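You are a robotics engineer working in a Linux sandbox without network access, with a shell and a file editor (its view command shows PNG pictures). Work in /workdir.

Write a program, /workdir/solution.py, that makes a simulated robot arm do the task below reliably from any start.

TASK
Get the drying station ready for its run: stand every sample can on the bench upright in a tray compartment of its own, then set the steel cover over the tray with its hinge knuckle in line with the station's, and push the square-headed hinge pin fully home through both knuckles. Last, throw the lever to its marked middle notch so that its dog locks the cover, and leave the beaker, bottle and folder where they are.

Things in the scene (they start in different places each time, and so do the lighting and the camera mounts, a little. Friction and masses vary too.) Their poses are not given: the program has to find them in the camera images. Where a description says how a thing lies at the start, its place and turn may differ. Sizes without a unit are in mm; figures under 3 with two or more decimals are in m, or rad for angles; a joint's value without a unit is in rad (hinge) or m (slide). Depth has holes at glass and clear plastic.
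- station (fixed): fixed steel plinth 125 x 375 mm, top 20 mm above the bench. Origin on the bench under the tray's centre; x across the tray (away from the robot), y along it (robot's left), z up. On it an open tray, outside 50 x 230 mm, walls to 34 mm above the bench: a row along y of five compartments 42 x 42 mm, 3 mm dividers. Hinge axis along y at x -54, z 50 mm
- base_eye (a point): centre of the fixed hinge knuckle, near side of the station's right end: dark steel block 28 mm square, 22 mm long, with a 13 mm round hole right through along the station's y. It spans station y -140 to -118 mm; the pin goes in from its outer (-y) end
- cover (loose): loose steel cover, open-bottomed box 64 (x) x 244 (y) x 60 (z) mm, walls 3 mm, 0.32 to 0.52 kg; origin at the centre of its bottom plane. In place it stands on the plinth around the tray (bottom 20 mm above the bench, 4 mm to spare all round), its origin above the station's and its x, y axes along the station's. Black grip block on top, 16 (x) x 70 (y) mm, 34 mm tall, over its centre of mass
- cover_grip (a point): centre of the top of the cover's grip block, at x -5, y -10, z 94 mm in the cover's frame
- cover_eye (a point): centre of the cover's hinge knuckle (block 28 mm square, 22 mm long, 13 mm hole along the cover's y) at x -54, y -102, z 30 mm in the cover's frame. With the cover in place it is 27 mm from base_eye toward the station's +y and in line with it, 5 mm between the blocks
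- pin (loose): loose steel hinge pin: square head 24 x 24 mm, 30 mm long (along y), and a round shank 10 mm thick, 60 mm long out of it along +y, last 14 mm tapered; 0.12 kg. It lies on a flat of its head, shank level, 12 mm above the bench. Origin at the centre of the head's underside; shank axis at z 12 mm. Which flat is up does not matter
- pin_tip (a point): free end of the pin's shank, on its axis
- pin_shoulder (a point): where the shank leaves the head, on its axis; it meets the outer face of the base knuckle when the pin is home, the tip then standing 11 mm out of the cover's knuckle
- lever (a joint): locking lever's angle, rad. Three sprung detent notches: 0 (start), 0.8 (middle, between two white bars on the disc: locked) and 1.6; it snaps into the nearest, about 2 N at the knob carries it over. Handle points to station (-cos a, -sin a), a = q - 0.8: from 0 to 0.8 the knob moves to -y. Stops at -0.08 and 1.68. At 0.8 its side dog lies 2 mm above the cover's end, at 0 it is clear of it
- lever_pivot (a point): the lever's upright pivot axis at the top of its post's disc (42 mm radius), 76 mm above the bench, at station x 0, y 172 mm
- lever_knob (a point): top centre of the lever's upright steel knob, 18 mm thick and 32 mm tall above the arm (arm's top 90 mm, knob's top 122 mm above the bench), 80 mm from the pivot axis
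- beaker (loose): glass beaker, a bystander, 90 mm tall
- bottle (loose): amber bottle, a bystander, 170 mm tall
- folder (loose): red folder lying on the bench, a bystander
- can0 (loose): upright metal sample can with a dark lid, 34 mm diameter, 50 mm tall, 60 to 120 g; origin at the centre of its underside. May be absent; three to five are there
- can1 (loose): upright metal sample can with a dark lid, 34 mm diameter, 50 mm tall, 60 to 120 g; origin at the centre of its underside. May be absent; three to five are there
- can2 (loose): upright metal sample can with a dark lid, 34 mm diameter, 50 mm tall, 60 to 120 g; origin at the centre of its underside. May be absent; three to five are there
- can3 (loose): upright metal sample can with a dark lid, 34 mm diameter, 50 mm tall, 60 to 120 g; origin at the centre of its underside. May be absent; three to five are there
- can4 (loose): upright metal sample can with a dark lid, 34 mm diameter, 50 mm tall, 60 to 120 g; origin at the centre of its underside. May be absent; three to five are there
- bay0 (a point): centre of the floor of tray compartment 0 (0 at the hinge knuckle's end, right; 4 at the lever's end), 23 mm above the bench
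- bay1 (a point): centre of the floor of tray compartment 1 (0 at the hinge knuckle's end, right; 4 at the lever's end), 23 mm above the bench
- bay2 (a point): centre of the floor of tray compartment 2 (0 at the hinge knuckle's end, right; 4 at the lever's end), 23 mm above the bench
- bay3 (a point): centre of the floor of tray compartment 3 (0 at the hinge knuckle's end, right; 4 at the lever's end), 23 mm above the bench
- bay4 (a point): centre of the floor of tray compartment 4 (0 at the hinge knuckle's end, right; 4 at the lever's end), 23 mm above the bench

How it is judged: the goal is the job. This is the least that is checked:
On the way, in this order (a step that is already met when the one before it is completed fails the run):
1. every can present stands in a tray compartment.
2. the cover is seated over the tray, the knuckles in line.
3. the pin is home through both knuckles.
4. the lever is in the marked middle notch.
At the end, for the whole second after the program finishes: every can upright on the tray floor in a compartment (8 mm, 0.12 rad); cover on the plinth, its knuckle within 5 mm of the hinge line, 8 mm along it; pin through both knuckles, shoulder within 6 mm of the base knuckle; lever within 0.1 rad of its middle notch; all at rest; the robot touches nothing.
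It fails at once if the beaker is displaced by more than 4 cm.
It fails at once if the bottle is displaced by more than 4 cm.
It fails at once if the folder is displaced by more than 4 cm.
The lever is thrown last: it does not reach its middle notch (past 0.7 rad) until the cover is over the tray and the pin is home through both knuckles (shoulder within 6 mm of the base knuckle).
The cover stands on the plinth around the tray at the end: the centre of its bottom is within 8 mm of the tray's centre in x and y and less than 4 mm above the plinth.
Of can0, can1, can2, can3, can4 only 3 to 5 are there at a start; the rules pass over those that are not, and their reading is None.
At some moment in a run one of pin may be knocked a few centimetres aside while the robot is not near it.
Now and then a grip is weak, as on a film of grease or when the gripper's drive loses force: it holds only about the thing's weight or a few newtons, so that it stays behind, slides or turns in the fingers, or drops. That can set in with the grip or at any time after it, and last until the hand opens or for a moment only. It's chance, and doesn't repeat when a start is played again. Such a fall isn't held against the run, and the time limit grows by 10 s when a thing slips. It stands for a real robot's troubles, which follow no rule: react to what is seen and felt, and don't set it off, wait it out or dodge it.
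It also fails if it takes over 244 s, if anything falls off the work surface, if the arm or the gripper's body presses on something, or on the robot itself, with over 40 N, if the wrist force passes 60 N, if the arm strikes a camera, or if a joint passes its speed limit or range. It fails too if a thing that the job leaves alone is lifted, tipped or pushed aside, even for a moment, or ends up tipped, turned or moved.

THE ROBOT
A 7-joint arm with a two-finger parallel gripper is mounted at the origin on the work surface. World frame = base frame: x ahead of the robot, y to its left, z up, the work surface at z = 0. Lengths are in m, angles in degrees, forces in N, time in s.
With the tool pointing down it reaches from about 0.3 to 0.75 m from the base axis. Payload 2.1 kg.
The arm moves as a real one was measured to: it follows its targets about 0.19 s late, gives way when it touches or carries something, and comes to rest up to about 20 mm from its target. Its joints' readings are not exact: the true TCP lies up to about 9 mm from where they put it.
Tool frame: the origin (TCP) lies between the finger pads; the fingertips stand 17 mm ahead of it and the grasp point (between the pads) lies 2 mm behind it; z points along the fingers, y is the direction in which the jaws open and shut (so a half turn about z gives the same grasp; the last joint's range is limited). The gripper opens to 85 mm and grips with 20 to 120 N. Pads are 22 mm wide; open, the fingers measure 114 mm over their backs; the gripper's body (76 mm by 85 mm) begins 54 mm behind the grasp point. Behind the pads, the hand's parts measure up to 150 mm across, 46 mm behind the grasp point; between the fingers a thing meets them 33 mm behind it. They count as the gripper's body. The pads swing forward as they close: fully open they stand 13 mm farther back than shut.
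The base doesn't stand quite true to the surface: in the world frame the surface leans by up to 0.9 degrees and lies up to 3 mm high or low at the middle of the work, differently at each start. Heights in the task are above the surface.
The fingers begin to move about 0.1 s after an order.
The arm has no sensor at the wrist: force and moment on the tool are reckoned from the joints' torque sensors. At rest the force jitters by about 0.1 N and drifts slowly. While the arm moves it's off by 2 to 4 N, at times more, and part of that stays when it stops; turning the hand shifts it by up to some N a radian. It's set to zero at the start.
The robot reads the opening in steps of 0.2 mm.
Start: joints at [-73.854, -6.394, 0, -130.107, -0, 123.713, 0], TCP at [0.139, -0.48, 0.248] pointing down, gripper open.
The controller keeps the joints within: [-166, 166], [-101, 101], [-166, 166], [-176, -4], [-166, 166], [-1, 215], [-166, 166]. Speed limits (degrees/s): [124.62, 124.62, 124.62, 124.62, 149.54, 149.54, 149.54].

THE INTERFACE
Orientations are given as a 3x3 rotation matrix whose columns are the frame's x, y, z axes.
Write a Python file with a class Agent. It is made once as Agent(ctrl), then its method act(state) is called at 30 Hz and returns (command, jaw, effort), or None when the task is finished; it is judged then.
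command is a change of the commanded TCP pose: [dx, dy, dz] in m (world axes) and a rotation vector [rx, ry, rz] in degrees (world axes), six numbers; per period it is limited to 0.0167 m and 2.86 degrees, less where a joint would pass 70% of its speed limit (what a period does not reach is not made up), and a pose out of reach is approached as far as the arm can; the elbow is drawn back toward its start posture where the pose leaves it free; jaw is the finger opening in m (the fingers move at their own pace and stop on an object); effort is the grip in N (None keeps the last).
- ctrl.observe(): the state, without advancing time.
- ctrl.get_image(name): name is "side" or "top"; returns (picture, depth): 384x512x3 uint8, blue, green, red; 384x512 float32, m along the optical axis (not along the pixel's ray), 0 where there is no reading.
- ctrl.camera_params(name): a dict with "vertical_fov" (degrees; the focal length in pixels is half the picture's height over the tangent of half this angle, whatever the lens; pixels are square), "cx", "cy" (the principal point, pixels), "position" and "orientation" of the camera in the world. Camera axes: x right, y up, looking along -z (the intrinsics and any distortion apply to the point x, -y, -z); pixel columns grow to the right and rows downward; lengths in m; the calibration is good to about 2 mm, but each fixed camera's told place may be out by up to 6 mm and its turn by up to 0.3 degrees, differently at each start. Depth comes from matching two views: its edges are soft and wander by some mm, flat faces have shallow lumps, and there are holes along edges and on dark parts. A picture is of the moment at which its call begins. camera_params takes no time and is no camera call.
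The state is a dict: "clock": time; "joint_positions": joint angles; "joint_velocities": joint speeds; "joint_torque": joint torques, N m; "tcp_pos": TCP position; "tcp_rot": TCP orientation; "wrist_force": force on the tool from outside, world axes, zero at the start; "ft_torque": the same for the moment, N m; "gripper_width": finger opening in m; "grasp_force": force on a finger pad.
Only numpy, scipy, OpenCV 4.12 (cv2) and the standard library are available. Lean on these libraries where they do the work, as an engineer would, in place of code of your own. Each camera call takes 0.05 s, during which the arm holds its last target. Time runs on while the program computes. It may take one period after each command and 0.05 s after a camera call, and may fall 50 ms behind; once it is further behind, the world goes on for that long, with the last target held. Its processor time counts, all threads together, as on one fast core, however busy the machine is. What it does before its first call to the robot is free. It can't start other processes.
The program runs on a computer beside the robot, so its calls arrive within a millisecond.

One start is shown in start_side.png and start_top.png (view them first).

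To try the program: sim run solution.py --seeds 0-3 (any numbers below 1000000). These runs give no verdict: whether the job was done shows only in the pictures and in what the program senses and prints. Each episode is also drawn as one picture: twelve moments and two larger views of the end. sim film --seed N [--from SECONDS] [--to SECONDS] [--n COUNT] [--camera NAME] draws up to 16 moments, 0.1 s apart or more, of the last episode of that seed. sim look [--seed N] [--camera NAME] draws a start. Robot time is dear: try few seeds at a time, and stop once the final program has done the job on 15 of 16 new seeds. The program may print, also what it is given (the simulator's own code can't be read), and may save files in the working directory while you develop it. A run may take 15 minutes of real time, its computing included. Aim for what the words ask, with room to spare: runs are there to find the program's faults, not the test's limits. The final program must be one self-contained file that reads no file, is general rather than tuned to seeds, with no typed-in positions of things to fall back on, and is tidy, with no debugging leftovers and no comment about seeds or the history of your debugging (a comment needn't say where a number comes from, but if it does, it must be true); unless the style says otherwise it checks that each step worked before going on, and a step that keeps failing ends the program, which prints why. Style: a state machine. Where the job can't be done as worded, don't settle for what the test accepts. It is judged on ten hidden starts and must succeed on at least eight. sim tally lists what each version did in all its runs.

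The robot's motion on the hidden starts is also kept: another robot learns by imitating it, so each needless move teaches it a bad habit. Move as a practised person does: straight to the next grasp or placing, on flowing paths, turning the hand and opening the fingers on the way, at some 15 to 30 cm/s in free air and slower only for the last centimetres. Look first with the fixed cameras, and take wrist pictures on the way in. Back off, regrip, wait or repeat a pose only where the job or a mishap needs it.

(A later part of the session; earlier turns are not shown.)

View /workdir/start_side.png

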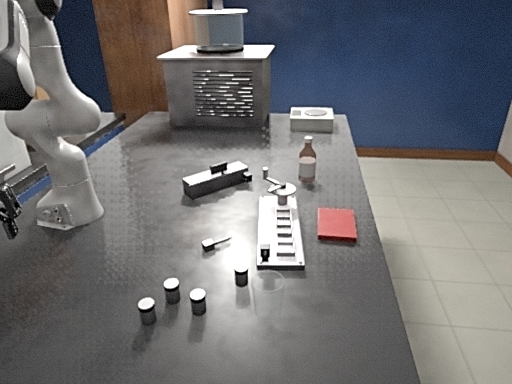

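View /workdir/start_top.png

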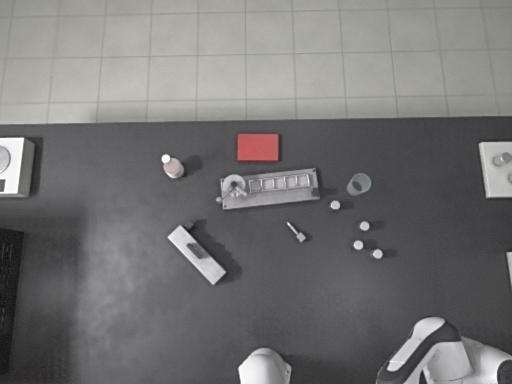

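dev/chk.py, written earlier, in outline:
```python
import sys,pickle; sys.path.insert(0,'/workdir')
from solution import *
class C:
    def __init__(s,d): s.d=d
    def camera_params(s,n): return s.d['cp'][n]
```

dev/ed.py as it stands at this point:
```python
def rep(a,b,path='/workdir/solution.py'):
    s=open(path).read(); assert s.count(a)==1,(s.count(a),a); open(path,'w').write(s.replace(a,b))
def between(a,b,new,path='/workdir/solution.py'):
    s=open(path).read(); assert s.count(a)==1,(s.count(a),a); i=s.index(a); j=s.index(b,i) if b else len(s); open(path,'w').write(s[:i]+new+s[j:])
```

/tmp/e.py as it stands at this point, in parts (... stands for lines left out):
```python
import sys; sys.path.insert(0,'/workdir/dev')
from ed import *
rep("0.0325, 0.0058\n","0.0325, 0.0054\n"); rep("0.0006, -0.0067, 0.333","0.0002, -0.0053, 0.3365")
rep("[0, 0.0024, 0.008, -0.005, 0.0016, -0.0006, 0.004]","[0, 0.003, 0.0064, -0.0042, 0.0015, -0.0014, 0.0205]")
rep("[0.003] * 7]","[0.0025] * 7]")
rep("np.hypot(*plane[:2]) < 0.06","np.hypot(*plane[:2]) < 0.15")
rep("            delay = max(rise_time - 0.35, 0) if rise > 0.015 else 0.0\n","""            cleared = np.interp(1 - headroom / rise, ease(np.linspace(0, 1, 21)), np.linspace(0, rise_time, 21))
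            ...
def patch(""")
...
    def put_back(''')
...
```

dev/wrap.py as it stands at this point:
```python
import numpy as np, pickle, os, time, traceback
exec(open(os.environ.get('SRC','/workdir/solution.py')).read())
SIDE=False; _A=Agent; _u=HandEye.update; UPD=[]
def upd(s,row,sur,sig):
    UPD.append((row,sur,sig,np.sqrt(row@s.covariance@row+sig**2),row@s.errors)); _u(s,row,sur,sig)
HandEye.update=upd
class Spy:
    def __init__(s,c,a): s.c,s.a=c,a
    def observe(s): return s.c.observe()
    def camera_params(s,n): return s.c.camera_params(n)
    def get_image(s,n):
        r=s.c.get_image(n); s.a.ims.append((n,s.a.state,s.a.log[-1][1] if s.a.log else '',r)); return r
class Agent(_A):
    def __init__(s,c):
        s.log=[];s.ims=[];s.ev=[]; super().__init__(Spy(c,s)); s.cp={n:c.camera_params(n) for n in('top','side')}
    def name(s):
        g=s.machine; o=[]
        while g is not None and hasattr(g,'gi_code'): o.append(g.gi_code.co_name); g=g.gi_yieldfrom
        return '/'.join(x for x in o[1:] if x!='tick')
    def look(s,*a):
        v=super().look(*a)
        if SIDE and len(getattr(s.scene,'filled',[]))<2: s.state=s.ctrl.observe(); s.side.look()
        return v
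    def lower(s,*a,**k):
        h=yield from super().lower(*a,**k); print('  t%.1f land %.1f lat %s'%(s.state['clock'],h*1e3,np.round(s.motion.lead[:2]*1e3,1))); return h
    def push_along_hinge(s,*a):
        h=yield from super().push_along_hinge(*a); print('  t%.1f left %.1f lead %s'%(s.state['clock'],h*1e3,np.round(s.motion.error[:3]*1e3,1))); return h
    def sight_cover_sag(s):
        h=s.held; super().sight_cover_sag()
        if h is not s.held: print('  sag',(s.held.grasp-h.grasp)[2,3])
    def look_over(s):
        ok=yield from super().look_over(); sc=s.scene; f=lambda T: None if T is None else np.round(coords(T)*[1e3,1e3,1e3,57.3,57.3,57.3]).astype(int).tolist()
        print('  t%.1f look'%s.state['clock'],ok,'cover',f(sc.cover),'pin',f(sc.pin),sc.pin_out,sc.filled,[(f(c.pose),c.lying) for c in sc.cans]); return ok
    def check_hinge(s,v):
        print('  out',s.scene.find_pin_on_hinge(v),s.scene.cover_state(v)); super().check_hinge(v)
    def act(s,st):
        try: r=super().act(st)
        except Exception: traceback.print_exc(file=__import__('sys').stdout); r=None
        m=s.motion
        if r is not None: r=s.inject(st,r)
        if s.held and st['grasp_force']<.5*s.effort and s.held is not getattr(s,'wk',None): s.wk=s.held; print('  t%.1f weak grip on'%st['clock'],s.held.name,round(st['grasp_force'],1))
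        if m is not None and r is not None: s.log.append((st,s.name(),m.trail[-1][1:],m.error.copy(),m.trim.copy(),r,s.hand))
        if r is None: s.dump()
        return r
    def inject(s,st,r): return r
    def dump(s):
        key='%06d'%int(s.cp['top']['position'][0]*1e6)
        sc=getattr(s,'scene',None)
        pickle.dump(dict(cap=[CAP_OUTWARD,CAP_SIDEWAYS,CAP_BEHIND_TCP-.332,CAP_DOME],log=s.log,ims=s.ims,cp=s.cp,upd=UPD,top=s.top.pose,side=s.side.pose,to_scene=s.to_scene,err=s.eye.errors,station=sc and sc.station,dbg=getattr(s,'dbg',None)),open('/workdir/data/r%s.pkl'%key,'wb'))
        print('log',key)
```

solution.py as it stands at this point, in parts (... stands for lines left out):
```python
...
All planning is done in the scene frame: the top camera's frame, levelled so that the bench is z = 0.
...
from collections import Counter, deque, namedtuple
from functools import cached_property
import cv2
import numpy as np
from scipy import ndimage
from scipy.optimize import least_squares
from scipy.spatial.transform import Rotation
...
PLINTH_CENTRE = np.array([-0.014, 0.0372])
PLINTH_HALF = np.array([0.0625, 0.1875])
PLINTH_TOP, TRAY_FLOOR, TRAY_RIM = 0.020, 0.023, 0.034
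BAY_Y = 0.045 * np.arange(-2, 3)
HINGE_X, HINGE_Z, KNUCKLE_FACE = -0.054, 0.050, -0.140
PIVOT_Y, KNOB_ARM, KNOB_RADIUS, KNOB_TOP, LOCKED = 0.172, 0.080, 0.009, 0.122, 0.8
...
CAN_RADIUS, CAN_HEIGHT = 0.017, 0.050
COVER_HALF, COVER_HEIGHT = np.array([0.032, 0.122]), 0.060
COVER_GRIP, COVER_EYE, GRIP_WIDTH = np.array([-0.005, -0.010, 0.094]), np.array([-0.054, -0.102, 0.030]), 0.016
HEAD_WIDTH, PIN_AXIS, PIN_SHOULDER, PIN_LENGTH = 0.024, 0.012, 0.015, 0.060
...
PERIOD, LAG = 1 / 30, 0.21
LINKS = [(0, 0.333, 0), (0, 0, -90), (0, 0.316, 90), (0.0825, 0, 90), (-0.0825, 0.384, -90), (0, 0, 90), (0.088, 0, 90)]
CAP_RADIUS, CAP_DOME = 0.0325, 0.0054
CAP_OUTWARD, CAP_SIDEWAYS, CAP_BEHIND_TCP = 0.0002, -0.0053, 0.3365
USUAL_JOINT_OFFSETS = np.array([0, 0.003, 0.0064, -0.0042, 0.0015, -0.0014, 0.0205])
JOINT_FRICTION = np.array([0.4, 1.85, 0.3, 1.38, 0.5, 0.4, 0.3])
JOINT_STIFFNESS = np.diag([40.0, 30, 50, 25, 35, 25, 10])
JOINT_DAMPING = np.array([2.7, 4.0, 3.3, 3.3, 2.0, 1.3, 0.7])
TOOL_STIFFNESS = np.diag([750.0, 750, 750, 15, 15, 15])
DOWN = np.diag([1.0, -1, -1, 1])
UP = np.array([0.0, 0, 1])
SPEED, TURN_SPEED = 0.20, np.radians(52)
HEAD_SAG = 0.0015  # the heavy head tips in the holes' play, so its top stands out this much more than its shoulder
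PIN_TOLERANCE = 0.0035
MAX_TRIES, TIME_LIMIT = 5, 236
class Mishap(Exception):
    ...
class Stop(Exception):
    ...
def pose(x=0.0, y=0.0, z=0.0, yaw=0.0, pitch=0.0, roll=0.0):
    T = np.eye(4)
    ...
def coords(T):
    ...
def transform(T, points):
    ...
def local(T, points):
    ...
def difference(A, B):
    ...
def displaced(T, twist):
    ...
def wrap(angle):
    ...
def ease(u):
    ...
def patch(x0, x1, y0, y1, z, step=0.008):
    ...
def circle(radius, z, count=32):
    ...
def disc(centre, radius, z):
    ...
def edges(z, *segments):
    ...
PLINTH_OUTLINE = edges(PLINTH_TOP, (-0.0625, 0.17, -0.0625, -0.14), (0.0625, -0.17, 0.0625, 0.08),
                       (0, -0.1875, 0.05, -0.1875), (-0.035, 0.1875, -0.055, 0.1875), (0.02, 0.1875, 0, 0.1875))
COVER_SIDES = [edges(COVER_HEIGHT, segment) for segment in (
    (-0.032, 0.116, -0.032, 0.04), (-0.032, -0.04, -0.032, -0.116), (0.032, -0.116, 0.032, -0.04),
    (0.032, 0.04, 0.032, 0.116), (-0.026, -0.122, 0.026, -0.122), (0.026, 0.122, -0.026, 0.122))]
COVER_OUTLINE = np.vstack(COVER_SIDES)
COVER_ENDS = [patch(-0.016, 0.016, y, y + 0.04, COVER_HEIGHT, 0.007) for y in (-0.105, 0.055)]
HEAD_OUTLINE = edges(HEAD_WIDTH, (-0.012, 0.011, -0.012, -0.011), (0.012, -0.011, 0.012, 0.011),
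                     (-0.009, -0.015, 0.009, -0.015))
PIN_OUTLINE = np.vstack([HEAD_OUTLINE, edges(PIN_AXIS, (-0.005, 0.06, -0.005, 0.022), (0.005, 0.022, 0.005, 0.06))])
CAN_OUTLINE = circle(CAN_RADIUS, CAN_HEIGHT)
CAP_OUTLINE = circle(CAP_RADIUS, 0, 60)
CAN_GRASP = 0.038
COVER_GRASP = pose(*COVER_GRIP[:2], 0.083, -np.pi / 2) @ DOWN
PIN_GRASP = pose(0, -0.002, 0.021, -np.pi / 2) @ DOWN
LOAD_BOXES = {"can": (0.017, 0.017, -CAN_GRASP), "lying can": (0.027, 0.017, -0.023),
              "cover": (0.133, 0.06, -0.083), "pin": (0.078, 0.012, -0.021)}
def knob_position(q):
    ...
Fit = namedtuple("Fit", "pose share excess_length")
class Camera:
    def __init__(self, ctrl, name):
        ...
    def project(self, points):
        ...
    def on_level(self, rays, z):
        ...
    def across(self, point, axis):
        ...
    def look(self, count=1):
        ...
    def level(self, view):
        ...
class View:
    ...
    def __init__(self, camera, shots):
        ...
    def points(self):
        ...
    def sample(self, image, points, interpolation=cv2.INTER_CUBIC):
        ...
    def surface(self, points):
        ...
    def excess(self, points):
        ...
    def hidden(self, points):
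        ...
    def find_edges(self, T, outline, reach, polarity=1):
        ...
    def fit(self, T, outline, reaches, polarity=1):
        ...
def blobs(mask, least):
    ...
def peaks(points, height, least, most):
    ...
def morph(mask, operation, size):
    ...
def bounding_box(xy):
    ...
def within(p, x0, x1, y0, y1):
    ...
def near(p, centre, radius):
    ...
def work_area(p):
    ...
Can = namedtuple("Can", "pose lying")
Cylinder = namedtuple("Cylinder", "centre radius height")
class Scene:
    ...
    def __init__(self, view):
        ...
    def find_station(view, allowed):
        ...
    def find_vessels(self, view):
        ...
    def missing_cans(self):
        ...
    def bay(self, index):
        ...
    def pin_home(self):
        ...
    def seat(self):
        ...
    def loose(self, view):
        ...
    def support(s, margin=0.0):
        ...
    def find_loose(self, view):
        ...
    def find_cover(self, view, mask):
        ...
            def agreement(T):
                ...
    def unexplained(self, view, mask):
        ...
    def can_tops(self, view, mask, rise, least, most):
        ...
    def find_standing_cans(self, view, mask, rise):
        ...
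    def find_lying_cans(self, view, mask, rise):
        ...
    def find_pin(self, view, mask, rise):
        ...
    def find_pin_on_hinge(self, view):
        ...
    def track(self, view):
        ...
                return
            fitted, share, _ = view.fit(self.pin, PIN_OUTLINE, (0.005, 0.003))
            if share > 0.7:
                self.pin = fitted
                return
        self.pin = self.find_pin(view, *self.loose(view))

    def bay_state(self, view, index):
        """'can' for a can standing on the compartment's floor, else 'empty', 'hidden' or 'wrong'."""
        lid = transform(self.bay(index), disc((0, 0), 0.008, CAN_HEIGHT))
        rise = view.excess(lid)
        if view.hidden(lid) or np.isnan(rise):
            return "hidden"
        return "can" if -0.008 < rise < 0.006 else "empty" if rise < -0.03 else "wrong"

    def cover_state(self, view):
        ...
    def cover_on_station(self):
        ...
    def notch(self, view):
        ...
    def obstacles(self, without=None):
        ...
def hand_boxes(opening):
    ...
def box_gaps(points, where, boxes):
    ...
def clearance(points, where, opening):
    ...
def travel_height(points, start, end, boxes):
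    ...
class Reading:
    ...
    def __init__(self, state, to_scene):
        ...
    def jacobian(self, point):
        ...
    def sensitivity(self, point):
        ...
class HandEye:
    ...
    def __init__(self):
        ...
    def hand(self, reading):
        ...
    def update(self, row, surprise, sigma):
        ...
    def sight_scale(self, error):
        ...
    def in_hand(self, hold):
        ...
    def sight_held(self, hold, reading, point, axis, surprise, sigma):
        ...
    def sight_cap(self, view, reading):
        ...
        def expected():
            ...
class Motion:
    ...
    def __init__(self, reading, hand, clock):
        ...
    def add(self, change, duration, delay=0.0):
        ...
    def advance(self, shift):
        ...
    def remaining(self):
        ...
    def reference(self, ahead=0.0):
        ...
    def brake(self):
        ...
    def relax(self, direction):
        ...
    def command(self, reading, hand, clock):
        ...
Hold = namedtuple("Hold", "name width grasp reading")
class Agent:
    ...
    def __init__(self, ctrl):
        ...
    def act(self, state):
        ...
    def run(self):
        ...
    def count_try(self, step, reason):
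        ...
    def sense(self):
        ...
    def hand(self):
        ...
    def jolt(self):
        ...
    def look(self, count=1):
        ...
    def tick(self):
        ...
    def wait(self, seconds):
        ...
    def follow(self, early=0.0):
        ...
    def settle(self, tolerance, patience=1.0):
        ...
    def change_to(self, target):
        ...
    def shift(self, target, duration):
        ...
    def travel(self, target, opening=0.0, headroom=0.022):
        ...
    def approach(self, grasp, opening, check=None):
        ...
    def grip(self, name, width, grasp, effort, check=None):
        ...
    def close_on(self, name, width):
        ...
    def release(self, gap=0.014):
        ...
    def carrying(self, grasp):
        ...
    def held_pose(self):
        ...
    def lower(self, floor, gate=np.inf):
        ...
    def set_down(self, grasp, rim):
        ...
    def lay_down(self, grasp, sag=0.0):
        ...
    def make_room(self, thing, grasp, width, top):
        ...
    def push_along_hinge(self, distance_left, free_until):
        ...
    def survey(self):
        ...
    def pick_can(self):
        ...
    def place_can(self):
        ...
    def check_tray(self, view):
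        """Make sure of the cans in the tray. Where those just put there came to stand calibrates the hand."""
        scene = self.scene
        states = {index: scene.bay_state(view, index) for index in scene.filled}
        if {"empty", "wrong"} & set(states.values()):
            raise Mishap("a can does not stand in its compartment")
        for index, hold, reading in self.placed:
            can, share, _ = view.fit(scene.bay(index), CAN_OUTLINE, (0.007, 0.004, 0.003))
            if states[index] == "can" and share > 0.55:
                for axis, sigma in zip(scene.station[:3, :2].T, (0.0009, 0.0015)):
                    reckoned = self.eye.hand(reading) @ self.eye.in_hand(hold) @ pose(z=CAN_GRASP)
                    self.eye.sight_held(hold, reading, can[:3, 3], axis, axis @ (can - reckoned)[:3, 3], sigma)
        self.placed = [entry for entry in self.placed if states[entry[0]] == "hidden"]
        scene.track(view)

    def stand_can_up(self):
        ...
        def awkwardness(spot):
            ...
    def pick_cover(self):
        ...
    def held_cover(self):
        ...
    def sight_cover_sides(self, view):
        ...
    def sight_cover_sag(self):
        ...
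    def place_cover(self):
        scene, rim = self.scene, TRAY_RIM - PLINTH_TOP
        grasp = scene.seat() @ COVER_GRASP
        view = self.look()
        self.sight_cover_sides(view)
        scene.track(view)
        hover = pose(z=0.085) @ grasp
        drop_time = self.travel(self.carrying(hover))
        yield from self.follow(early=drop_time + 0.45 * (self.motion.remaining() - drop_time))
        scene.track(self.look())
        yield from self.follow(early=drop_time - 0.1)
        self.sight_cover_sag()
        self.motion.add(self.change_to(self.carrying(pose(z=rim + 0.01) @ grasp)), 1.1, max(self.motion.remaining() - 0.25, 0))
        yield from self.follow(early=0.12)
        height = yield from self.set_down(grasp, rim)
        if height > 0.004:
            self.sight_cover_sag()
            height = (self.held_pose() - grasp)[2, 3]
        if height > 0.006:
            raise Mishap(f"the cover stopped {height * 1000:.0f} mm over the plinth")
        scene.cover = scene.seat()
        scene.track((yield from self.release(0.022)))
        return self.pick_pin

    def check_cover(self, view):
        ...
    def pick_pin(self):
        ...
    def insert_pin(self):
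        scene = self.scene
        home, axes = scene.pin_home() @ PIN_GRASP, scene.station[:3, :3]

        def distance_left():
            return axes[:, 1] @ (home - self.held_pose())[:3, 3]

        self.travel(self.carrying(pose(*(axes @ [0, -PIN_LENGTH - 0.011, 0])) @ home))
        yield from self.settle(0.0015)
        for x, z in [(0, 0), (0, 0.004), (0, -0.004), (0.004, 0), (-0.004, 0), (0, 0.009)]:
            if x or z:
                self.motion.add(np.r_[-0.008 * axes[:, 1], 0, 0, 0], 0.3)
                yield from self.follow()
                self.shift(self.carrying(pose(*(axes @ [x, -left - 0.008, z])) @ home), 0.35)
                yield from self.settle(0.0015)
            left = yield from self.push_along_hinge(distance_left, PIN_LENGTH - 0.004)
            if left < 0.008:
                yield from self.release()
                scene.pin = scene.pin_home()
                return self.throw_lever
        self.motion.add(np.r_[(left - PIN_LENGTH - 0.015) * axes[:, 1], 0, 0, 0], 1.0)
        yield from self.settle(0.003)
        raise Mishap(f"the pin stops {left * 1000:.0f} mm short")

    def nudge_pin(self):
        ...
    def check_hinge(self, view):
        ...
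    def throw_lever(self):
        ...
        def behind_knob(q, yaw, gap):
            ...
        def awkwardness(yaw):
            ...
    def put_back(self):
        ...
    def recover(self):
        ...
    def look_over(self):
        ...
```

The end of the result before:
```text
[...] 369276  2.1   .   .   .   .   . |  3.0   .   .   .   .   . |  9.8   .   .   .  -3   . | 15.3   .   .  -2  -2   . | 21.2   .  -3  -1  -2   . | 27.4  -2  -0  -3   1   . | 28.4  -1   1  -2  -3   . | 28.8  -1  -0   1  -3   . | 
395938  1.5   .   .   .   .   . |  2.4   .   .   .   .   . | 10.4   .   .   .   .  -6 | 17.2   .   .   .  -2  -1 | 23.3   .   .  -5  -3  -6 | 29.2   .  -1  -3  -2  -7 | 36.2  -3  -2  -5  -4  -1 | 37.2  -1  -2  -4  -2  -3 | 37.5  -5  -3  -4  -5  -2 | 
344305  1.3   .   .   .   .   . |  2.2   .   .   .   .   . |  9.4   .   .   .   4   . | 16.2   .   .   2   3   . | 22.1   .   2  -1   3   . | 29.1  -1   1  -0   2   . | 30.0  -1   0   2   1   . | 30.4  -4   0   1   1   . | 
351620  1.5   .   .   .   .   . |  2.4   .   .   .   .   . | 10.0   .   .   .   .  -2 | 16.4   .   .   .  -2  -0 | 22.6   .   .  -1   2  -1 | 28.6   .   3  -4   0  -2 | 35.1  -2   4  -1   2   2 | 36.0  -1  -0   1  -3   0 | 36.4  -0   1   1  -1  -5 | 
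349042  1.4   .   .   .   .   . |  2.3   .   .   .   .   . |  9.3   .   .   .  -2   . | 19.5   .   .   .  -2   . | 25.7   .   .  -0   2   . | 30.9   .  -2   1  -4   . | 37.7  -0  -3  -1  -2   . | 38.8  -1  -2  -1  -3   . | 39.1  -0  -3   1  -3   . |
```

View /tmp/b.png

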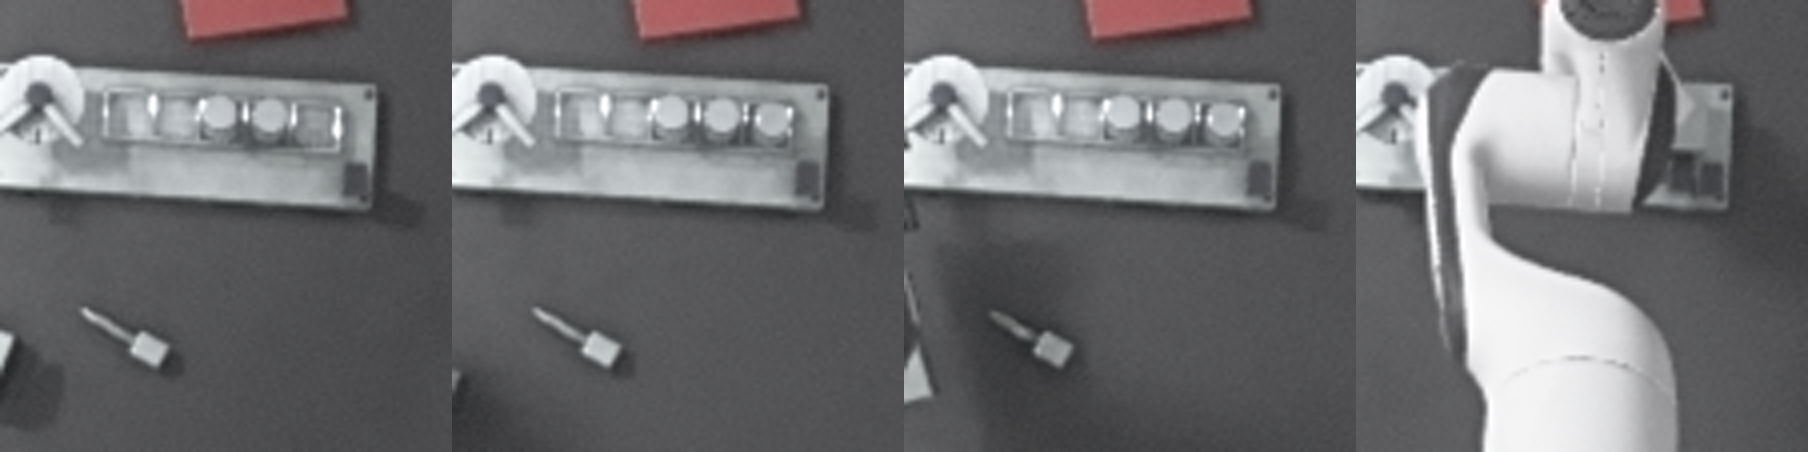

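```bash
cd /workdir; python3 - <<'E'
import sys; sys.path.insert(0,'/workdir/dev')
from chk import *
for k in '391366 384227 369276 395938 344305 351620 349042 C A'.split():
    d=pickle.load(open('data/r%s.pkl'%k,'rb')); cam=Camera(C(d),'top'); cam.pose=d['top']; S=d['station']; o=[]
    for n,st,nm,r in d['ims']:
        if n!='top' or not nm.startswith('pick_c'): continue
        v=View(cam,[r])
        for y in BAY_Y:
            lid=transform(S@pose(0,y,.023),disc((0,0),.008,.05))
            if abs(v.excess(lid))<.012: g=v.sample(v.grey,lid); o.append(g.std()/g.mean()*100)
    print(k,np.sort(o)[-5:])
for k,t,x,y in(('A',8.3,594,-158),('D',16.7,406,-336),('B',9.2,478,-190)):
    d=pickle.load(open('data/r%s.pkl'%k,'rb')); cam=Camera(C(d),'top'); cam.pose=d['top']
    v=View(cam,[min([x for x in d['ims'] if x[0]=='top'],key=lambda x:abs(x[1]['clock']-t))[3]]); g=v.sample(v.grey,disc((x/1e3,y/1e3),.008,.034)); print(g.std()/g.mean()*100)
E
cat > /tmp/e.py <<'E'
import sys; sys.path.insert(0,'/workdir/dev')
from ed import *
rep('''        return "can" if -0.008 < rise < 0.006 else "empty" if rise < -0.03 else "wrong"''','''        grey = view.sample(view.grey, lid)
        if -0.014 < rise < 0.006 and grey.std() < 0.12 * grey.mean():  # a lid is evenly bright, a can's side is not
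            return "can"
        return "empty" if rise < -0.03 else "wrong"''')
rep("    def bay_state(",'''    def pin_left(self, before, now):
        """Whether bare bench shows where an earlier view from the same camera showed the pin's head."""
        around = transform(self.pin, patch(-0.025, 0.025, -0.03, 0.03, HEAD_WIDTH, 0.003))
        head = abs(before.surface(around)[:, 2] - HEAD_WIDTH) < 0.009
        return head.sum() > 10 and np.mean(now.surface(around)[head, 2] < 0.008) > 0.4

    def bay_state(''')
rep("""        scene.track(view)
        hover""","""        scene.track(view)
        side_view = self.side.look()
        hover""")
rep("""        scene.track((yield from self.release(0.022)))
        return self.pick_pin""","""        view = yield from self.release(0.022)
        scene.track(view)
        # From above the arm now often hides the pin.
        if scene.pin is not None and scene.pin_left(side_view, self.side.look()):
            scene.pin = None
        return self.pick_pin""")
rep("[(0, 0), (0, 0.004), (0, -0.004), (0.004, 0), (-0.004, 0), (0, 0.009)]","[(0, 0), (0, 0.006), (0, -0.006), (0.006, 0), (-0.006, 0), (0, 0.013)]")
E
python3 /tmp/e.py; sed -i "s/ims=s.ims,/ims=s.ims[:45],/" dev/wrap.py; cat solution.py
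```

```text
391366 [1.8 1.8 1.8 1.9 2. ]
384227 [1.2 1.2 1.4 1.4 1.8]
369276 [1.7 1.7 1.7 1.8 1.8]
395938 [4.5 4.5 4.5 4.9 5.1]
344305 [1.6 1.8 3.7 3.7 3.9]
351620 [1.3 1.4 1.5 1.5 1.7]
349042 [2.3 2.3 2.4 2.4 2.5]
C [1.2 1.2 1.3 1.4 1.5]
A [2.5 2.6 2.8 2.8 2.8]
16.10547
12.6444
9.83738
"""Load the drying station: cans into the tray, cover on, hinge pin home, lever to its middle notch.

All planning is done in the scene frame: the top camera's frame, levelled so that the bench is z = 0.
The arm's readings are tied to that frame by watching the dark cap on its wrist and what it holds.
Lengths are in m and angles in rad. A pose is a 4x4 matrix.
"""
from collections import Counter, deque, namedtuple
from functools import cached_property

import cv2
import numpy as np
from scipy import ndimage
from scipy.optimize import least_squares
from scipy.spatial.transform import Rotation

cv2.setNumThreads(1)

# Station, in its own frame.
PLINTH_CENTRE = np.array([-0.014, 0.0372])
PLINTH_HALF = np.array([0.0625, 0.1875])
PLINTH_TOP, TRAY_FLOOR, TRAY_RIM = 0.020, 0.023, 0.034
BAY_Y = 0.045 * np.arange(-2, 3)
HINGE_X, HINGE_Z, KNUCKLE_FACE = -0.054, 0.050, -0.140
PIVOT_Y, KNOB_ARM, KNOB_RADIUS, KNOB_TOP, LOCKED = 0.172, 0.080, 0.009, 0.122, 0.8

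# Loose things, in their own frames.
CAN_RADIUS, CAN_HEIGHT = 0.017, 0.050
COVER_HALF, COVER_HEIGHT = np.array([0.032, 0.122]), 0.060
COVER_GRIP, COVER_EYE, GRIP_WIDTH = np.array([-0.005, -0.010, 0.094]), np.array([-0.054, -0.102, 0.030]), 0.016
HEAD_WIDTH, PIN_AXIS, PIN_SHOULDER, PIN_LENGTH = 0.024, 0.012, 0.015, 0.060

# Robot.
PERIOD, LAG = 1 / 30, 0.21
LINKS = [(0, 0.333, 0), (0, 0, -90), (0, 0.316, 90), (0.0825, 0, 90), (-0.0825, 0.384, -90), (0, 0, 90), (0.088, 0, 90)]
CAP_RADIUS, CAP_DOME = 0.0325, 0.0054
CAP_OUTWARD, CAP_SIDEWAYS, CAP_BEHIND_TCP = 0.0002, -0.0053, 0.3365
USUAL_JOINT_OFFSETS = np.array([0, 0.003, 0.0064, -0.0042, 0.0015, -0.0014, 0.0205])
JOINT_FRICTION = np.array([0.4, 1.85, 0.3, 1.38, 0.5, 0.4, 0.3])
JOINT_STIFFNESS = np.diag([40.0, 30, 50, 25, 35, 25, 10])
JOINT_DAMPING = np.array([2.7, 4.0, 3.3, 3.3, 2.0, 1.3, 0.7])
TOOL_STIFFNESS = np.diag([750.0, 750, 750, 15, 15, 15])
DOWN = np.diag([1.0, -1, -1, 1])
UP = np.array([0.0, 0, 1])
SPEED, TURN_SPEED = 0.20, np.radians(52)

HEAD_SAG = 0.0015  # the heavy head tips in the holes' play, so its top stands out this much more than its shoulder
PIN_TOLERANCE = 0.0035
MAX_TRIES, TIME_LIMIT = 5, 236


class Mishap(Exception):
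    """A step did not go as planned."""


class Stop(Exception):
    """The job cannot be finished."""


# ---------------------------------------------------------------- geometry

def pose(x=0.0, y=0.0, z=0.0, yaw=0.0, pitch=0.0, roll=0.0):
    T = np.eye(4)
    T[:3, :3] = Rotation.from_euler("ZYX", [yaw, pitch, roll]).as_matrix()
    T[:3, 3] = x, y, z
    return T


def coords(T):
    return np.r_[T[:3, 3], Rotation.from_matrix(T[:3, :3]).as_euler("ZYX")]


def transform(T, points):
    return np.asarray(points) @ T[:3, :3].T + T[:3, 3]


def local(T, points):
    return (np.asarray(points) - T[:3, 3]) @ T[:3, :3]


def difference(A, B):
    """Shift and rotation vector that take pose B to pose A."""
    return np.r_[A[:3, 3] - B[:3, 3], Rotation.from_matrix(A[:3, :3] @ B[:3, :3].T).as_rotvec()]


def displaced(T, twist):
    out = T.copy()
    out[:3, 3] += twist[:3]
    out[:3, :3] = Rotation.from_rotvec(twist[3:]).as_matrix() @ T[:3, :3]
    return out


def wrap(angle):
    return (angle + np.pi) % (2 * np.pi) - np.pi


def ease(u):
    return u * u * (3 - 2 * u)


def patch(x0, x1, y0, y1, z, step=0.008):
    """A level grid of points."""
    x, y = np.meshgrid(np.linspace(x0, x1, int((x1 - x0) / step) + 2), np.linspace(y0, y1, int((y1 - y0) / step) + 2))
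    return np.c_[x.ravel(), y.ravel(), np.full(x.size, z)]


def circle(radius, z, count=32):
    """Outline of a circle: rows of a point and its outward normal."""
    angle = np.linspace(0, 2 * np.pi, count, endpoint=False)
    normal = np.c_[np.cos(angle), np.sin(angle), np.zeros(count)]
    return np.c_[radius * normal + z * UP, normal]


def disc(centre, radius, z):
    return np.vstack([circle(r, z, 16)[:, :3] for r in (radius, radius / 2)]) + [centre[0], centre[1], 0]


def edges(z, *segments):
    """Outline of straight edges (x0, y0, x1, y1), each with the outside to its right."""
    rows = []
    for segment in segments:
        a, b = np.reshape(segment, (2, 2))
        length = np.linalg.norm(b - a)
        count = int(length / 0.003) + 2
        dx, dy = (b - a) / length
        rows.append(np.c_[np.linspace(a, b, count), np.tile([z, dy, -dx, 0], (count, 1))])
    return np.vstack(rows)


PLINTH_OUTLINE = edges(PLINTH_TOP, (-0.0625, 0.17, -0.0625, -0.14), (0.0625, -0.17, 0.0625, 0.08),
                       (0, -0.1875, 0.05, -0.1875), (-0.035, 0.1875, -0.055, 0.1875), (0.02, 0.1875, 0, 0.1875))
COVER_SIDES = [edges(COVER_HEIGHT, segment) for segment in (
    (-0.032, 0.116, -0.032, 0.04), (-0.032, -0.04, -0.032, -0.116), (0.032, -0.116, 0.032, -0.04),
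    (0.032, 0.04, 0.032, 0.116), (-0.026, -0.122, 0.026, -0.122), (0.026, 0.122, -0.026, 0.122))]
COVER_OUTLINE = np.vstack(COVER_SIDES)
COVER_ENDS = [patch(-0.016, 0.016, y, y + 0.04, COVER_HEIGHT, 0.007) for y in (-0.105, 0.055)]
HEAD_OUTLINE = edges(HEAD_WIDTH, (-0.012, 0.011, -0.012, -0.011), (0.012, -0.011, 0.012, 0.011),
                     (-0.009, -0.015, 0.009, -0.015))
PIN_OUTLINE = np.vstack([HEAD_OUTLINE, edges(PIN_AXIS, (-0.005, 0.06, -0.005, 0.022), (0.005, 0.022, 0.005, 0.06))])
CAN_OUTLINE = circle(CAN_RADIUS, CAN_HEIGHT)
CAP_OUTLINE = circle(CAP_RADIUS, 0, 60)


# Where the hand takes things, and the loads as boxes for hand_boxes().
CAN_GRASP = 0.038
COVER_GRASP = pose(*COVER_GRIP[:2], 0.083, -np.pi / 2) @ DOWN
PIN_GRASP = pose(0, -0.002, 0.021, -np.pi / 2) @ DOWN
LOAD_BOXES = {"can": (0.017, 0.017, -CAN_GRASP), "lying can": (0.027, 0.017, -0.023),
              "cover": (0.133, 0.06, -0.083), "pin": (0.078, 0.012, -0.021)}


def knob_position(q):
    return np.array([-KNOB_ARM * np.cos(q - LOCKED), PIVOT_Y - KNOB_ARM * np.sin(q - LOCKED), KNOB_TOP])


# ---------------------------------------------------------------- cameras

Fit = namedtuple("Fit", "pose share excess_length")


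class Camera:
    def __init__(self, ctrl, name):
        self.ctrl, self.name = ctrl, name
        params = ctrl.camera_params(name)
        self.focal = 192 / np.tan(np.radians(params["vertical_fov"]) / 2)
        self.centre = np.array([params["cx"], params["cy"]])
        self.pose = np.eye(4)
        self.pose[:3, :3] = params["orientation"] @ DOWN[:3, :3]
        self.pose[:3, 3] = params["position"]
        v, u = np.mgrid[:384, :512]
        self.rays = np.dstack([(np.dstack([u, v]) - self.centre) / self.focal, np.ones(u.shape)]).astype(np.float32)

    def project(self, points):
        p = local(self.pose, points)
        return (p[..., :2] / p[..., 2:] * self.focal + self.centre).astype(np.float32)

    def on_level(self, rays, z):
        """Where rays in the camera's frame meet the level z."""
        direction = rays @ self.pose[:3, :3].T
        return self.pose[:3, 3] + direction * (z - self.pose[2, 3]) / direction[..., 2:]

    def across(self, point, axis):
        """The direction in space that a picture measures when it seems to measure along a level axis."""
        ray = point - self.pose[:3, 3]
        return axis - UP * (axis @ ray) / ray[2]

    def look(self, count=1):
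        return View(self, [self.ctrl.get_image(self.name) for _ in range(count)])

    def level(self, view):
        """Move the camera's pose so that the bench in the view becomes z = 0; returns that move."""
        p = transform(self.pose, (self.rays * view.depth[..., None])[::3, ::3])
        p = p[(abs(p[..., 2]) < 0.025) & (abs(p[..., 0] - 0.5) < 0.27) & (abs(p[..., 1]) < 0.5)]
        design, keep = np.c_[p[:, 0] - 0.5, p[:, 1], np.ones(len(p))], np.ones(len(p), bool)
        for tolerance in (0.012, 0.008, 0.006, 0.006):
            plane = np.linalg.lstsq(design[keep], p[keep, 2], rcond=None)[0]
            keep = abs(design @ plane - p[:, 2]) < tolerance
        move = pose(0.5) @ np.linalg.inv(pose(0.5, 0, plane[2], 0, -plane[0], plane[1]))
        self.pose = move @ self.pose
        return move


class View:
    """The mean of some pictures from one camera. Depth holes are NaN."""

    def __init__(self, camera, shots):
        self.camera = camera
        self.colour = sum(picture.astype(np.float32) for picture, _ in shots) / len(shots)
        self.grey = cv2.cvtColor(self.colour, cv2.COLOR_BGR2GRAY)
        readings = sum((depth > 0).astype(np.float32) for _, depth in shots)
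        self.depth = sum(depth for _, depth in shots) / np.where(readings > 0, readings, np.float32("nan"))

    @cached_property
    def points(self):
        return cv2.transform(self.camera.rays * self.depth[..., None], self.camera.pose[:3])

    def sample(self, image, points, interpolation=cv2.INTER_CUBIC):
        pixels = self.camera.project(points)
        values = cv2.remap(image, pixels.reshape(-1, pixels.shape[-2], 2), None, interpolation)
        return values.reshape(pixels.shape[:-1])

    def surface(self, points):
        """What the camera sees on its lines of sight through the points."""
        eye = self.camera.pose[:3, 3]
        ratio = self.sample(self.depth, points, cv2.INTER_NEAREST) / local(self.camera.pose, points)[..., 2]
        return eye + (points - eye) * ratio[..., None]

    def excess(self, points):
        """Median height of the seen surface over the points; NaN where depth has too many holes."""
        rise = self.surface(points)[:, 2] - points[:, 2]
        return np.nanmedian(rise) if np.isfinite(rise).mean() > 0.4 else np.nan

    def hidden(self, points):
        """Whether the arm is in front of the points."""
        rise = self.surface(points)[:, 2] - points[:, 2]
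        return (rise > 0.07).mean() > 0.03 or np.isnan(rise).mean() > 0.5

    def find_edges(self, T, outline, reach, polarity=1):
        """How far outside each point of the outline the strongest edge lies, and whether one is seen at all."""
        steps = np.arange(-reach - 0.003, reach + 0.003, 0.0004)
        lines = transform(T, outline[:, None, :3] + steps[:, None] * outline[:, None, 3:])
        slope = -ndimage.gaussian_filter1d(self.sample(self.grey, lines), 3, axis=1, order=1)[:, 7:-7]
        slope = slope * polarity if polarity else abs(slope)
        blocked = (self.surface(lines)[..., 2] > lines[..., 2] + 0.07).any(axis=1)
        return steps[7:-7][slope.argmax(axis=1)], (slope.max(axis=1) > 0.4) & ~blocked

    def fit(self, T, outline, reaches, polarity=1):
        """Slide and turn pose T in its xy plane until the outline lies on the picture's edges.

        Polarity is 1 for a bright thing, -1 for a dark one and 0 for either.
        Returns the pose, the share of the outline that was found and how much too long the thing seems.
        """
        points, normals = outline[:, :3], outline[:, 3:]
        design = np.c_[normals[:, :2], np.cross(points, normals)[:, 2], normals[:, :2] ** 2]
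        prior = np.diag([0.02, 0.02, 0.002, 0.5, 0.5])
        for reach in reaches:
            offsets, seen = self.find_edges(T, outline, reach, polarity)
            if seen.sum() < 8:
                return Fit(T, 0.0, 0.0)
            jacobian, target = np.vstack([design[seen], prior]), np.r_[offsets[seen], np.zeros(5)]
            best = least_squares(lambda d: jacobian @ d - target, np.zeros(5), lambda d: jacobian.copy(),
                                 loss="cauchy", f_scale=reach / 5, x_scale="jac", max_nfev=12)
            T = T @ pose(best.x[0], best.x[1], 0, best.x[2])
        return Fit(T, np.sum(abs(best.fun[:-5]) < 0.0015) / len(outline), 2 * best.x[4])


def blobs(mask, least):
    """Masks of the connected parts with at least so many pixels, largest first."""
    count, labels, stats, _ = cv2.connectedComponentsWithStats(mask.astype(np.uint8), connectivity=4)
    areas = stats[:, cv2.CC_STAT_AREA]
    return [labels == i for i in np.argsort(-areas) if i > 0 and areas[i] >= least]


def peaks(points, height, least, most):
    """Place and height of the separate summits of a height image, highest first."""
    summits = (height > least) & (height < most) & (height >= cv2.dilate(height, np.ones((9, 9), np.uint8)))
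    found = []
    for v, u in np.argwhere(summits)[np.argsort(-height[summits])]:
        around = points[max(v - 1, 0):v + 2, max(u - 1, 0):u + 2].reshape(-1, 3)
        place = np.nanmedian(around, axis=0)
        if np.isfinite(place).all() and not any(near(place, other, 0.034) for other, _ in found):
            found.append((place, height[v, u]))
    return found


def morph(mask, operation, size):
    kernel = cv2.getStructuringElement(cv2.MORPH_ELLIPSE, (size, size))
    return cv2.morphologyEx(mask.astype(np.uint8), operation, kernel) > 0


def bounding_box(xy):
    """Pose (y along the long side), width and length of the smallest rectangle around the points."""
    centre, (width, length), angle = cv2.minAreaRect(xy.astype(np.float32))
    if width > length:
        width, length, angle = length, width, angle + 90
    return pose(*centre, 0, np.radians(angle)), width, length


def within(p, x0, x1, y0, y1):
    return (p[..., 0] > x0) & (p[..., 0] < x1) & (p[..., 1] > y0) & (p[..., 1] < y1)


def near(p, centre, radius):
    return np.hypot(p[..., 0] - centre[0], p[..., 1] - centre[1]) < radius


def work_area(p):
    return within(p, 0.15, 0.92, -0.66, 0.66)


# ---------------------------------------------------------------- scene

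Can = namedtuple("Can", "pose lying")
Cylinder = namedtuple("Cylinder", "centre radius height")


class Scene:
    """Where things are, as last seen."""

    def __init__(self, view):
        p = view.points
        red = morph(view.colour[..., 2] > 1.5 * view.colour[..., 1], cv2.MORPH_OPEN, 5)
        folder = blobs(red & work_area(p) & (p[..., 2] < 0.04), 200)
        self.folder = bounding_box(p[folder[0]][:, :2]) if folder else None
        self.station, self.scale_error = self.find_station(view, ~morph(red, cv2.MORPH_DILATE, 7))
        self.vessels = self.find_vessels(view)
        self.cover = self.pin = self.pin_out = None
        self.cans, self.filled, self.seated, self.can_count = [], set(), False, 0

    @staticmethod
    def find_station(view, allowed):
        p = view.points
        low = allowed & work_area(p) & (p[..., 2] > 0.012) & (p[..., 2] < 0.036)
        parts = blobs(morph(morph(low, cv2.MORPH_CLOSE, 3), cv2.MORPH_OPEN, 11), 1000)
        if not parts:
            raise Mishap("the station is not to be seen")
        # The lever hides one end of the plinth, so the guess is laid against the other.
        box, _, length = bounding_box(p[parts[0] & low][:, :2])
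        guesses = [box @ pose(yaw=turn) @ pose(y=PLINTH_HALF[1] - length / 2) for turn in (0, np.pi)]
        lever = disc([-PLINTH_CENTRE[0], PIVOT_Y - PLINTH_CENTRE[1]], 0.03, 0.076)
< truncated lines 352-1067 >
... seen")
        scene.can_count = len(scene.cans)
        self.eye.sight_scale(scene.scale_error)
        self.start_pose, self.cover_start = self.hand, scene.cover
        self.motion = Motion(self.reading, self.hand, self.state["clock"])
        return self.pick_can

    def pick_can(self):
        scene, opening = self.scene, 2 * CAN_RADIUS + 0.022
        upright = [can for can in scene.cans if not can.lying]
        if not upright:
            return self.stand_can_up
        square, choices = coords(scene.station)[3] - np.pi / 2, []
        for can in upright:
            spot = can.pose[:3, 3] + CAN_GRASP * UP
            obstacles = scene.obstacles(can.pose)
            obstacles = obstacles[near(obstacles, spot, 0.16)]
            for turn in np.radians(np.arange(-45, 125, 15)):
                tight = max(0.012 - clearance(obstacles, np.r_[spot, square + turn], opening), 0)
                cost = 100 * tight + 0.3 * abs(turn) + 0.3 * np.linalg.norm(spot - self.hand[:3, 3]) - 10 * spot[2]
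                choices.append((cost, can, pose(*spot, square + turn) @ DOWN))
        _, can, grasp = min(choices, key=lambda choice: choice[0])
        yield from self.approach(grasp, opening, None if scene.filled else scene.track)
        yield from self.grip("can", 2 * CAN_RADIUS, grasp, 60, self.check_tray)
        scene.cans = [other for other in scene.cans if not near(other.pose[:3, 3], can.pose[:3, 3], 0.02)]
        return self.place_can

    def place_can(self):
        """The compartments are filled from far to near, so that no can is carried over another."""
        scene, rim = self.scene, TRAY_RIM - TRAY_FLOOR
        free = [i for i in range(5) if i not in scene.filled]
        index = free[max(scene.can_count - len(scene.filled) - 1, 0)]
        grasp = scene.bay(index) @ pose(z=CAN_GRASP, yaw=-np.pi / 2) @ DOWN
        self.travel(self.carrying(pose(z=rim + 0.012) @ grasp))
        yield from self.follow(early=0.12)
        height = yield from self.set_down(grasp, rim)
        if abs(height) < 0.003:
            self.placed.append((index, self.held, self.reading))
        scene.track((yield from self.release()))
        scene.filled.add(index)
        return self.pick_can if scene.cans else self.recover if scene.missing_cans() > 0 else self.pick_cover

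    def check_tray(self, view):
        """Make sure of the cans in the tray. Where those just put there came to stand calibrates the hand."""
        scene = self.scene
        states = {index: scene.bay_state(view, index) for index in scene.filled}
        if {"empty", "wrong"} & set(states.values()):
            raise Mishap("a can does not stand in its compartment")
        for index, hold, reading in self.placed:
            can, share, _ = view.fit(scene.bay(index), CAN_OUTLINE, (0.007, 0.004, 0.003))
            if states[index] == "can" and share > 0.55:
                for axis, sigma in zip(scene.station[:3, :2].T, (0.0009, 0.0015)):
                    reckoned = self.eye.hand(reading) @ self.eye.in_hand(hold) @ pose(z=CAN_GRASP)
                    self.eye.sight_held(hold, reading, can[:3, 3], axis, axis @ (can - reckoned)[:3, 3], sigma)
        self.placed = [entry for entry in self.placed if states[entry[0]] == "hidden"]
        scene.track(view)

    def stand_can_up(self):
        """Lay a fallen can on a clear spot, take it again with the hand leaning, and lean the other way."""
        scene = self.scene
        can = scene.cans[0].pose
        obstacles = scene.obstacles(can)

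        def awkwardness(spot):
            room = np.min(np.hypot(*(obstacles[:, :2] - spot[:2]).T) - obstacles[:, 2])
            return 20 * max(0.075 - room, 0) + np.linalg.norm(spot - can[:3, 3])

        x, y, _ = min(patch(0.36, 0.56, -0.36, 0.36, 0, 0.02), key=awkwardness)
        spot = pose(x, y, 0, np.arctan2(y, x) - np.pi / 2)
        lid = 1 if np.cos(coords(can)[3] - np.arctan2(can[1, 3], can[0, 3]) + 0.7) > 0 else -1
        level = pose(z=0.023) @ DOWN
        grasp = can @ pose(yaw=0 if lid > 0 else np.pi) @ level
        opening = yield from self.make_room(can, grasp, 2 * CAN_RADIUS, can[2, 3] + 2 * CAN_RADIUS)
        if not opening:
            return self.recover
        yield from self.approach(grasp, opening)
        yield from self.grip("lying can", 2 * CAN_RADIUS, grasp, 60)
        del scene.cans[0]
        yield from self.lay_down(spot @ level)

        leaning = pose(lid * 0.006, 0, 0.025, 0, lid * np.pi / 4) @ DOWN
        self.shift(spot @ leaning, 1.2)
        yield from self.settle(0.002)
        yield from self.grip("lying can", 2 * CAN_RADIUS, spot @ leaning, 80)
        stood = spot @ pose(z=CAN_HEIGHT / 2, pitch=-lid * np.pi / 2) @ pose(z=-CAN_RADIUS) @ leaning
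        self.motion.add(np.r_[0.04 * UP, 0, 0, 0], 0.5)
        self.motion.add(self.change_to(self.carrying(pose(z=0.018) @ stood)), 2.4, 0.3)
        yield from self.settle(0.003)
        yield from self.lower(stood[2, 3])
        yield from self.release(0.026)

        grasp = spot @ pose(z=CAN_GRASP) @ DOWN
        self.shift(grasp, 1.2)
        yield from self.settle(0.002)
        yield from self.grip("can", 2 * CAN_RADIUS, grasp, 60)
        return self.place_can

    def pick_cover(self):
        scene = self.scene
        misplaced = scene.cover_on_station()
        grasp = scene.cover @ COVER_GRASP
        yield from self.approach(grasp, GRIP_WIDTH + 0.032, None if misplaced else self.check_tray)
        yield from self.grip("cover", GRIP_WIDTH, grasp, 90)
        scene.cover = None
        return self.put_back if misplaced else self.place_cover

    def held_cover(self):
        return self.held_pose() @ np.linalg.inv(COVER_GRASP)

    def sight_cover_sides(self, view):
        """The pads have centred the cover, so its long sides show where the hand truly is."""
        for side in COVER_SIDES[:4]:
            cover = self.held_cover()
            offsets, seen = view.find_edges(cover, side, 0.01)
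            inner = transform(cover, side[:, :3] - 0.014 * side[:, 3:])
            offsets = offsets[seen & (abs((view.surface(inner) - inner)[:, 2]) < 0.012)]
            if len(offsets) >= 6 and np.mean(abs(offsets - np.median(offsets)) < 0.0012) > 0.7:
                point, normal = transform(cover, side[:, :3].mean(axis=0)), cover[:3, :3] @ side[0, 3:]
                self.eye.sight_held(self.held, self.reading, point, view.camera.across(point, normal), np.median(offsets), 0.0008)

    def sight_cover_sag(self):
        """Allow for the cover having slid down in the fingers, as the side camera shows."""
        self.state = self.ctrl.observe()
        self.reading = Reading(self.state, self.to_scene)
        p = local(self.held_cover(), self.side.look().points[::2, ::2])
        sag = p[within(p, -0.018, 0.018, -0.105, -0.06) & (abs(p[..., 2] - 0.05) < 0.025), 2] - COVER_HEIGHT
        if len(sag) > 5 and np.median(sag) < -0.0045:
            self.held = self.held._replace(grasp=pose(z=np.median(sag)) @ self.held.grasp)

    def place_cover(self):
        scene, rim = self.scene, TRAY_RIM - PLINTH_TOP
        grasp = scene.seat() @ COVER_GRASP
        view = self.look()
        self.sight_cover_sides(view)
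        scene.track(view)
        side_view = self.side.look()
        hover = pose(z=0.085) @ grasp
        drop_time = self.travel(self.carrying(hover))
        yield from self.follow(early=drop_time + 0.45 * (self.motion.remaining() - drop_time))
        scene.track(self.look())
        yield from self.follow(early=drop_time - 0.1)
        self.sight_cover_sag()
        self.motion.add(self.change_to(self.carrying(pose(z=rim + 0.01) @ grasp)), 1.1, max(self.motion.remaining() - 0.25, 0))
        yield from self.follow(early=0.12)
        height = yield from self.set_down(grasp, rim)
        if height > 0.004:
            self.sight_cover_sag()
            height = (self.held_pose() - grasp)[2, 3]
        if height > 0.006:
            raise Mishap(f"the cover stopped {height * 1000:.0f} mm over the plinth")
        scene.cover = scene.seat()
        view = yield from self.release(0.022)
        scene.track(view)
        # From above the arm now often hides the pin.
        if scene.pin is not None and scene.pin_left(side_view, self.side.look()):
            scene.pin = None
        return self.pick_pin

    def check_cover(self, view):
        if self.scene.cover_state(view) == "wrong":
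            raise Mishap("the cover is not seated")

    def pick_pin(self):
        scene = self.scene
        if scene.pin is None:
            raise Mishap("the pin is no longer where it was")
        grasp = scene.pin @ PIN_GRASP
        opening = yield from self.make_room(scene.pin, grasp, HEAD_WIDTH, scene.pin[2, 3] + HEAD_WIDTH)
        if not opening:
            return self.recover
        yield from self.approach(grasp, opening)
        yield from self.grip("pin", HEAD_WIDTH, grasp, 80, self.check_cover)
        scene.pin = None
        return self.insert_pin

    def insert_pin(self):
        scene = self.scene
        home, axes = scene.pin_home() @ PIN_GRASP, scene.station[:3, :3]

        def distance_left():
            return axes[:, 1] @ (home - self.held_pose())[:3, 3]

        self.travel(self.carrying(pose(*(axes @ [0, -PIN_LENGTH - 0.011, 0])) @ home))
        yield from self.settle(0.0015)
        for x, z in [(0, 0), (0, 0.006), (0, -0.006), (0.006, 0), (-0.006, 0), (0, 0.013)]:
            if x or z:
                self.motion.add(np.r_[-0.008 * axes[:, 1], 0, 0, 0], 0.3)
                yield from self.follow()
                self.shift(self.carrying(pose(*(axes @ [x, -left - 0.008, z])) @ home), 0.35)
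                yield from self.settle(0.0015)
            left = yield from self.push_along_hinge(distance_left, PIN_LENGTH - 0.004)
            if left < 0.008:
                yield from self.release()
                scene.pin = scene.pin_home()
                return self.throw_lever
        self.motion.add(np.r_[(left - PIN_LENGTH - 0.015) * axes[:, 1], 0, 0, 0], 1.0)
        yield from self.settle(0.003)
        raise Mishap(f"the pin stops {left * 1000:.0f} mm short")

    def nudge_pin(self):
        """Push a pin that stands out of the hinge home with the shut fingers."""
        scene = self.scene
        behind = pose(0, -PIN_SHOULDER - 0.011, 0.018, -np.pi / 2) @ DOWN
        end = scene.pin_home() @ behind
        yield from self.approach(scene.pin @ pose(y=-0.011) @ behind, 0.0)
        yield from self.push_along_hinge(lambda: scene.station[:3, 1] @ (end - self.hand)[:3, 3], PIN_LENGTH)
        self.motion.add(np.r_[-0.008 * scene.station[:3, 1], 0, 0, 0], 0.3)
        yield from self.follow()
        return self.throw_lever

    def check_hinge(self, view):
        self.check_cover(view)
        out = self.scene.find_pin_on_hinge(view)
        if out is None or out > PIN_TOLERANCE:
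            raise Mishap("the pin is not home")

    def throw_lever(self):
        """Push the knob round with the shut fingers until the middle detent takes it."""
        scene = self.scene
        bystanders = np.vstack([disc(*vessel) for vessel in scene.vessels] + [np.zeros((1, 3))])

        def behind_knob(q, yaw, gap):
            heading = np.arctan2(-np.cos(q - LOCKED), np.sin(q - LOCKED))
            reach = KNOB_RADIUS + gap + 0.011 * abs(np.cos(heading - yaw)) + 0.007 * abs(np.sin(heading - yaw))
            x, y, _ = knob_position(q)
            return scene.station @ pose(x - reach * np.cos(heading), y - reach * np.sin(heading), 0.117, yaw) @ DOWN

        def awkwardness(yaw):
            room = min(clearance(bystanders, coords(behind_knob(q, yaw, 0.008) @ DOWN), 0) for q in (0, 0.4, 0.8))
            return 100 * max(0.02 - room, 0) + 0.3 * abs(yaw + np.radians(100))

        yaw = min(np.radians(np.arange(-130, 10, 10)), key=awkwardness)
        yield from self.approach(behind_knob(0, yaw, 0.009), 0.0, self.check_hinge)
        for i, q in enumerate(np.linspace(0.1, LOCKED - 0.03, 5)):
            self.motion.add(self.change_to(behind_knob(q, yaw, 0)), 0.44, 0.22 * i)
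        yield from self.follow()
        yield from self.wait(0.2)
        self.shift(behind_knob(LOCKED - 0.03, yaw, 0.012), 0.3)
        self.motion.add(np.r_[0.07 * UP, 0, 0, 0], 0.6, 0.1)
        yield from self.settle(0.006)
        if scene.notch(self.side.look(2)) != LOCKED:
            raise Mishap("the lever is not seen in its middle notch")
        return None

    def put_back(self):
        """Set what is still held on the bench again, to be taken afresh."""
        hold, self.held = self.held, None
        yield from self.wait(0.3)
        if self.state["gripper_width"] > 0.003:
            self.held = hold._replace(width=self.state["gripper_width"])
            yield from self.lay_down(self.cover_start @ COVER_GRASP if hold.name == "cover" else hold.grasp, sag=0.03)
        return self.recover

    def recover(self):
        """Draw the arm out of the top camera's way, see how things lie now, and take up the job there."""
        scene, self.placed = self.scene, []
        x, y, z, yaw, _, _ = self.motion.goal
        self.shift(pose(x, y, max(z, 0.2), yaw) @ DOWN, 0.4 + max(0.2 - z, 0) / 0.25)
        yield from self.follow(early=0.25)
        for lookout in (pose(0.27, np.clip(y, -0.15, 0.15), 0.26, np.clip(yaw, -1.8, 0.5)) @ DOWN, self.start_pose):
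            self.travel(lookout)
            yield from self.settle(0.01)
            if (yield from self.look_over()):
                break
        else:
            raise Stop("a can, the cover or the pin is lost or lies so that it cannot be taken")
        if scene.seated and not scene.cans:
            if scene.pin_out is None:
                return self.pick_pin
            if scene.pin_out > PIN_TOLERANCE:
                return self.nudge_pin
            notch = scene.notch(self.top.look(2))
            if notch is None or notch > LOCKED:
                raise Stop("the lever is in neither its first nor its middle notch")
            return None if notch == LOCKED else self.throw_lever
        return self.pick_can if scene.cans and not scene.cover_on_station() else self.pick_cover

    def look_over(self):
        """Find the loose things once they lie still. Returns whether what the next step needs was found."""
        scene, before = self.scene, None
        for _ in range(12):
            scene.find_loose(self.top.look(2))
            now = np.array(sorted(tuple(can.pose[:2, 3]) for can in scene.cans if can.lying))
            if not len(now) or before is not None and now.shape == before.shape and np.allclose(now, before, atol=0.003):
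                break
            before = now
            yield from self.wait(0.4)
        yield from self.tick()
        if scene.cover is None:
            return False
        if scene.seated and not scene.cans:
            return scene.pin is not None
        return bool(scene.cans) or not scene.missing_cans() or scene.cover_on_station()
```

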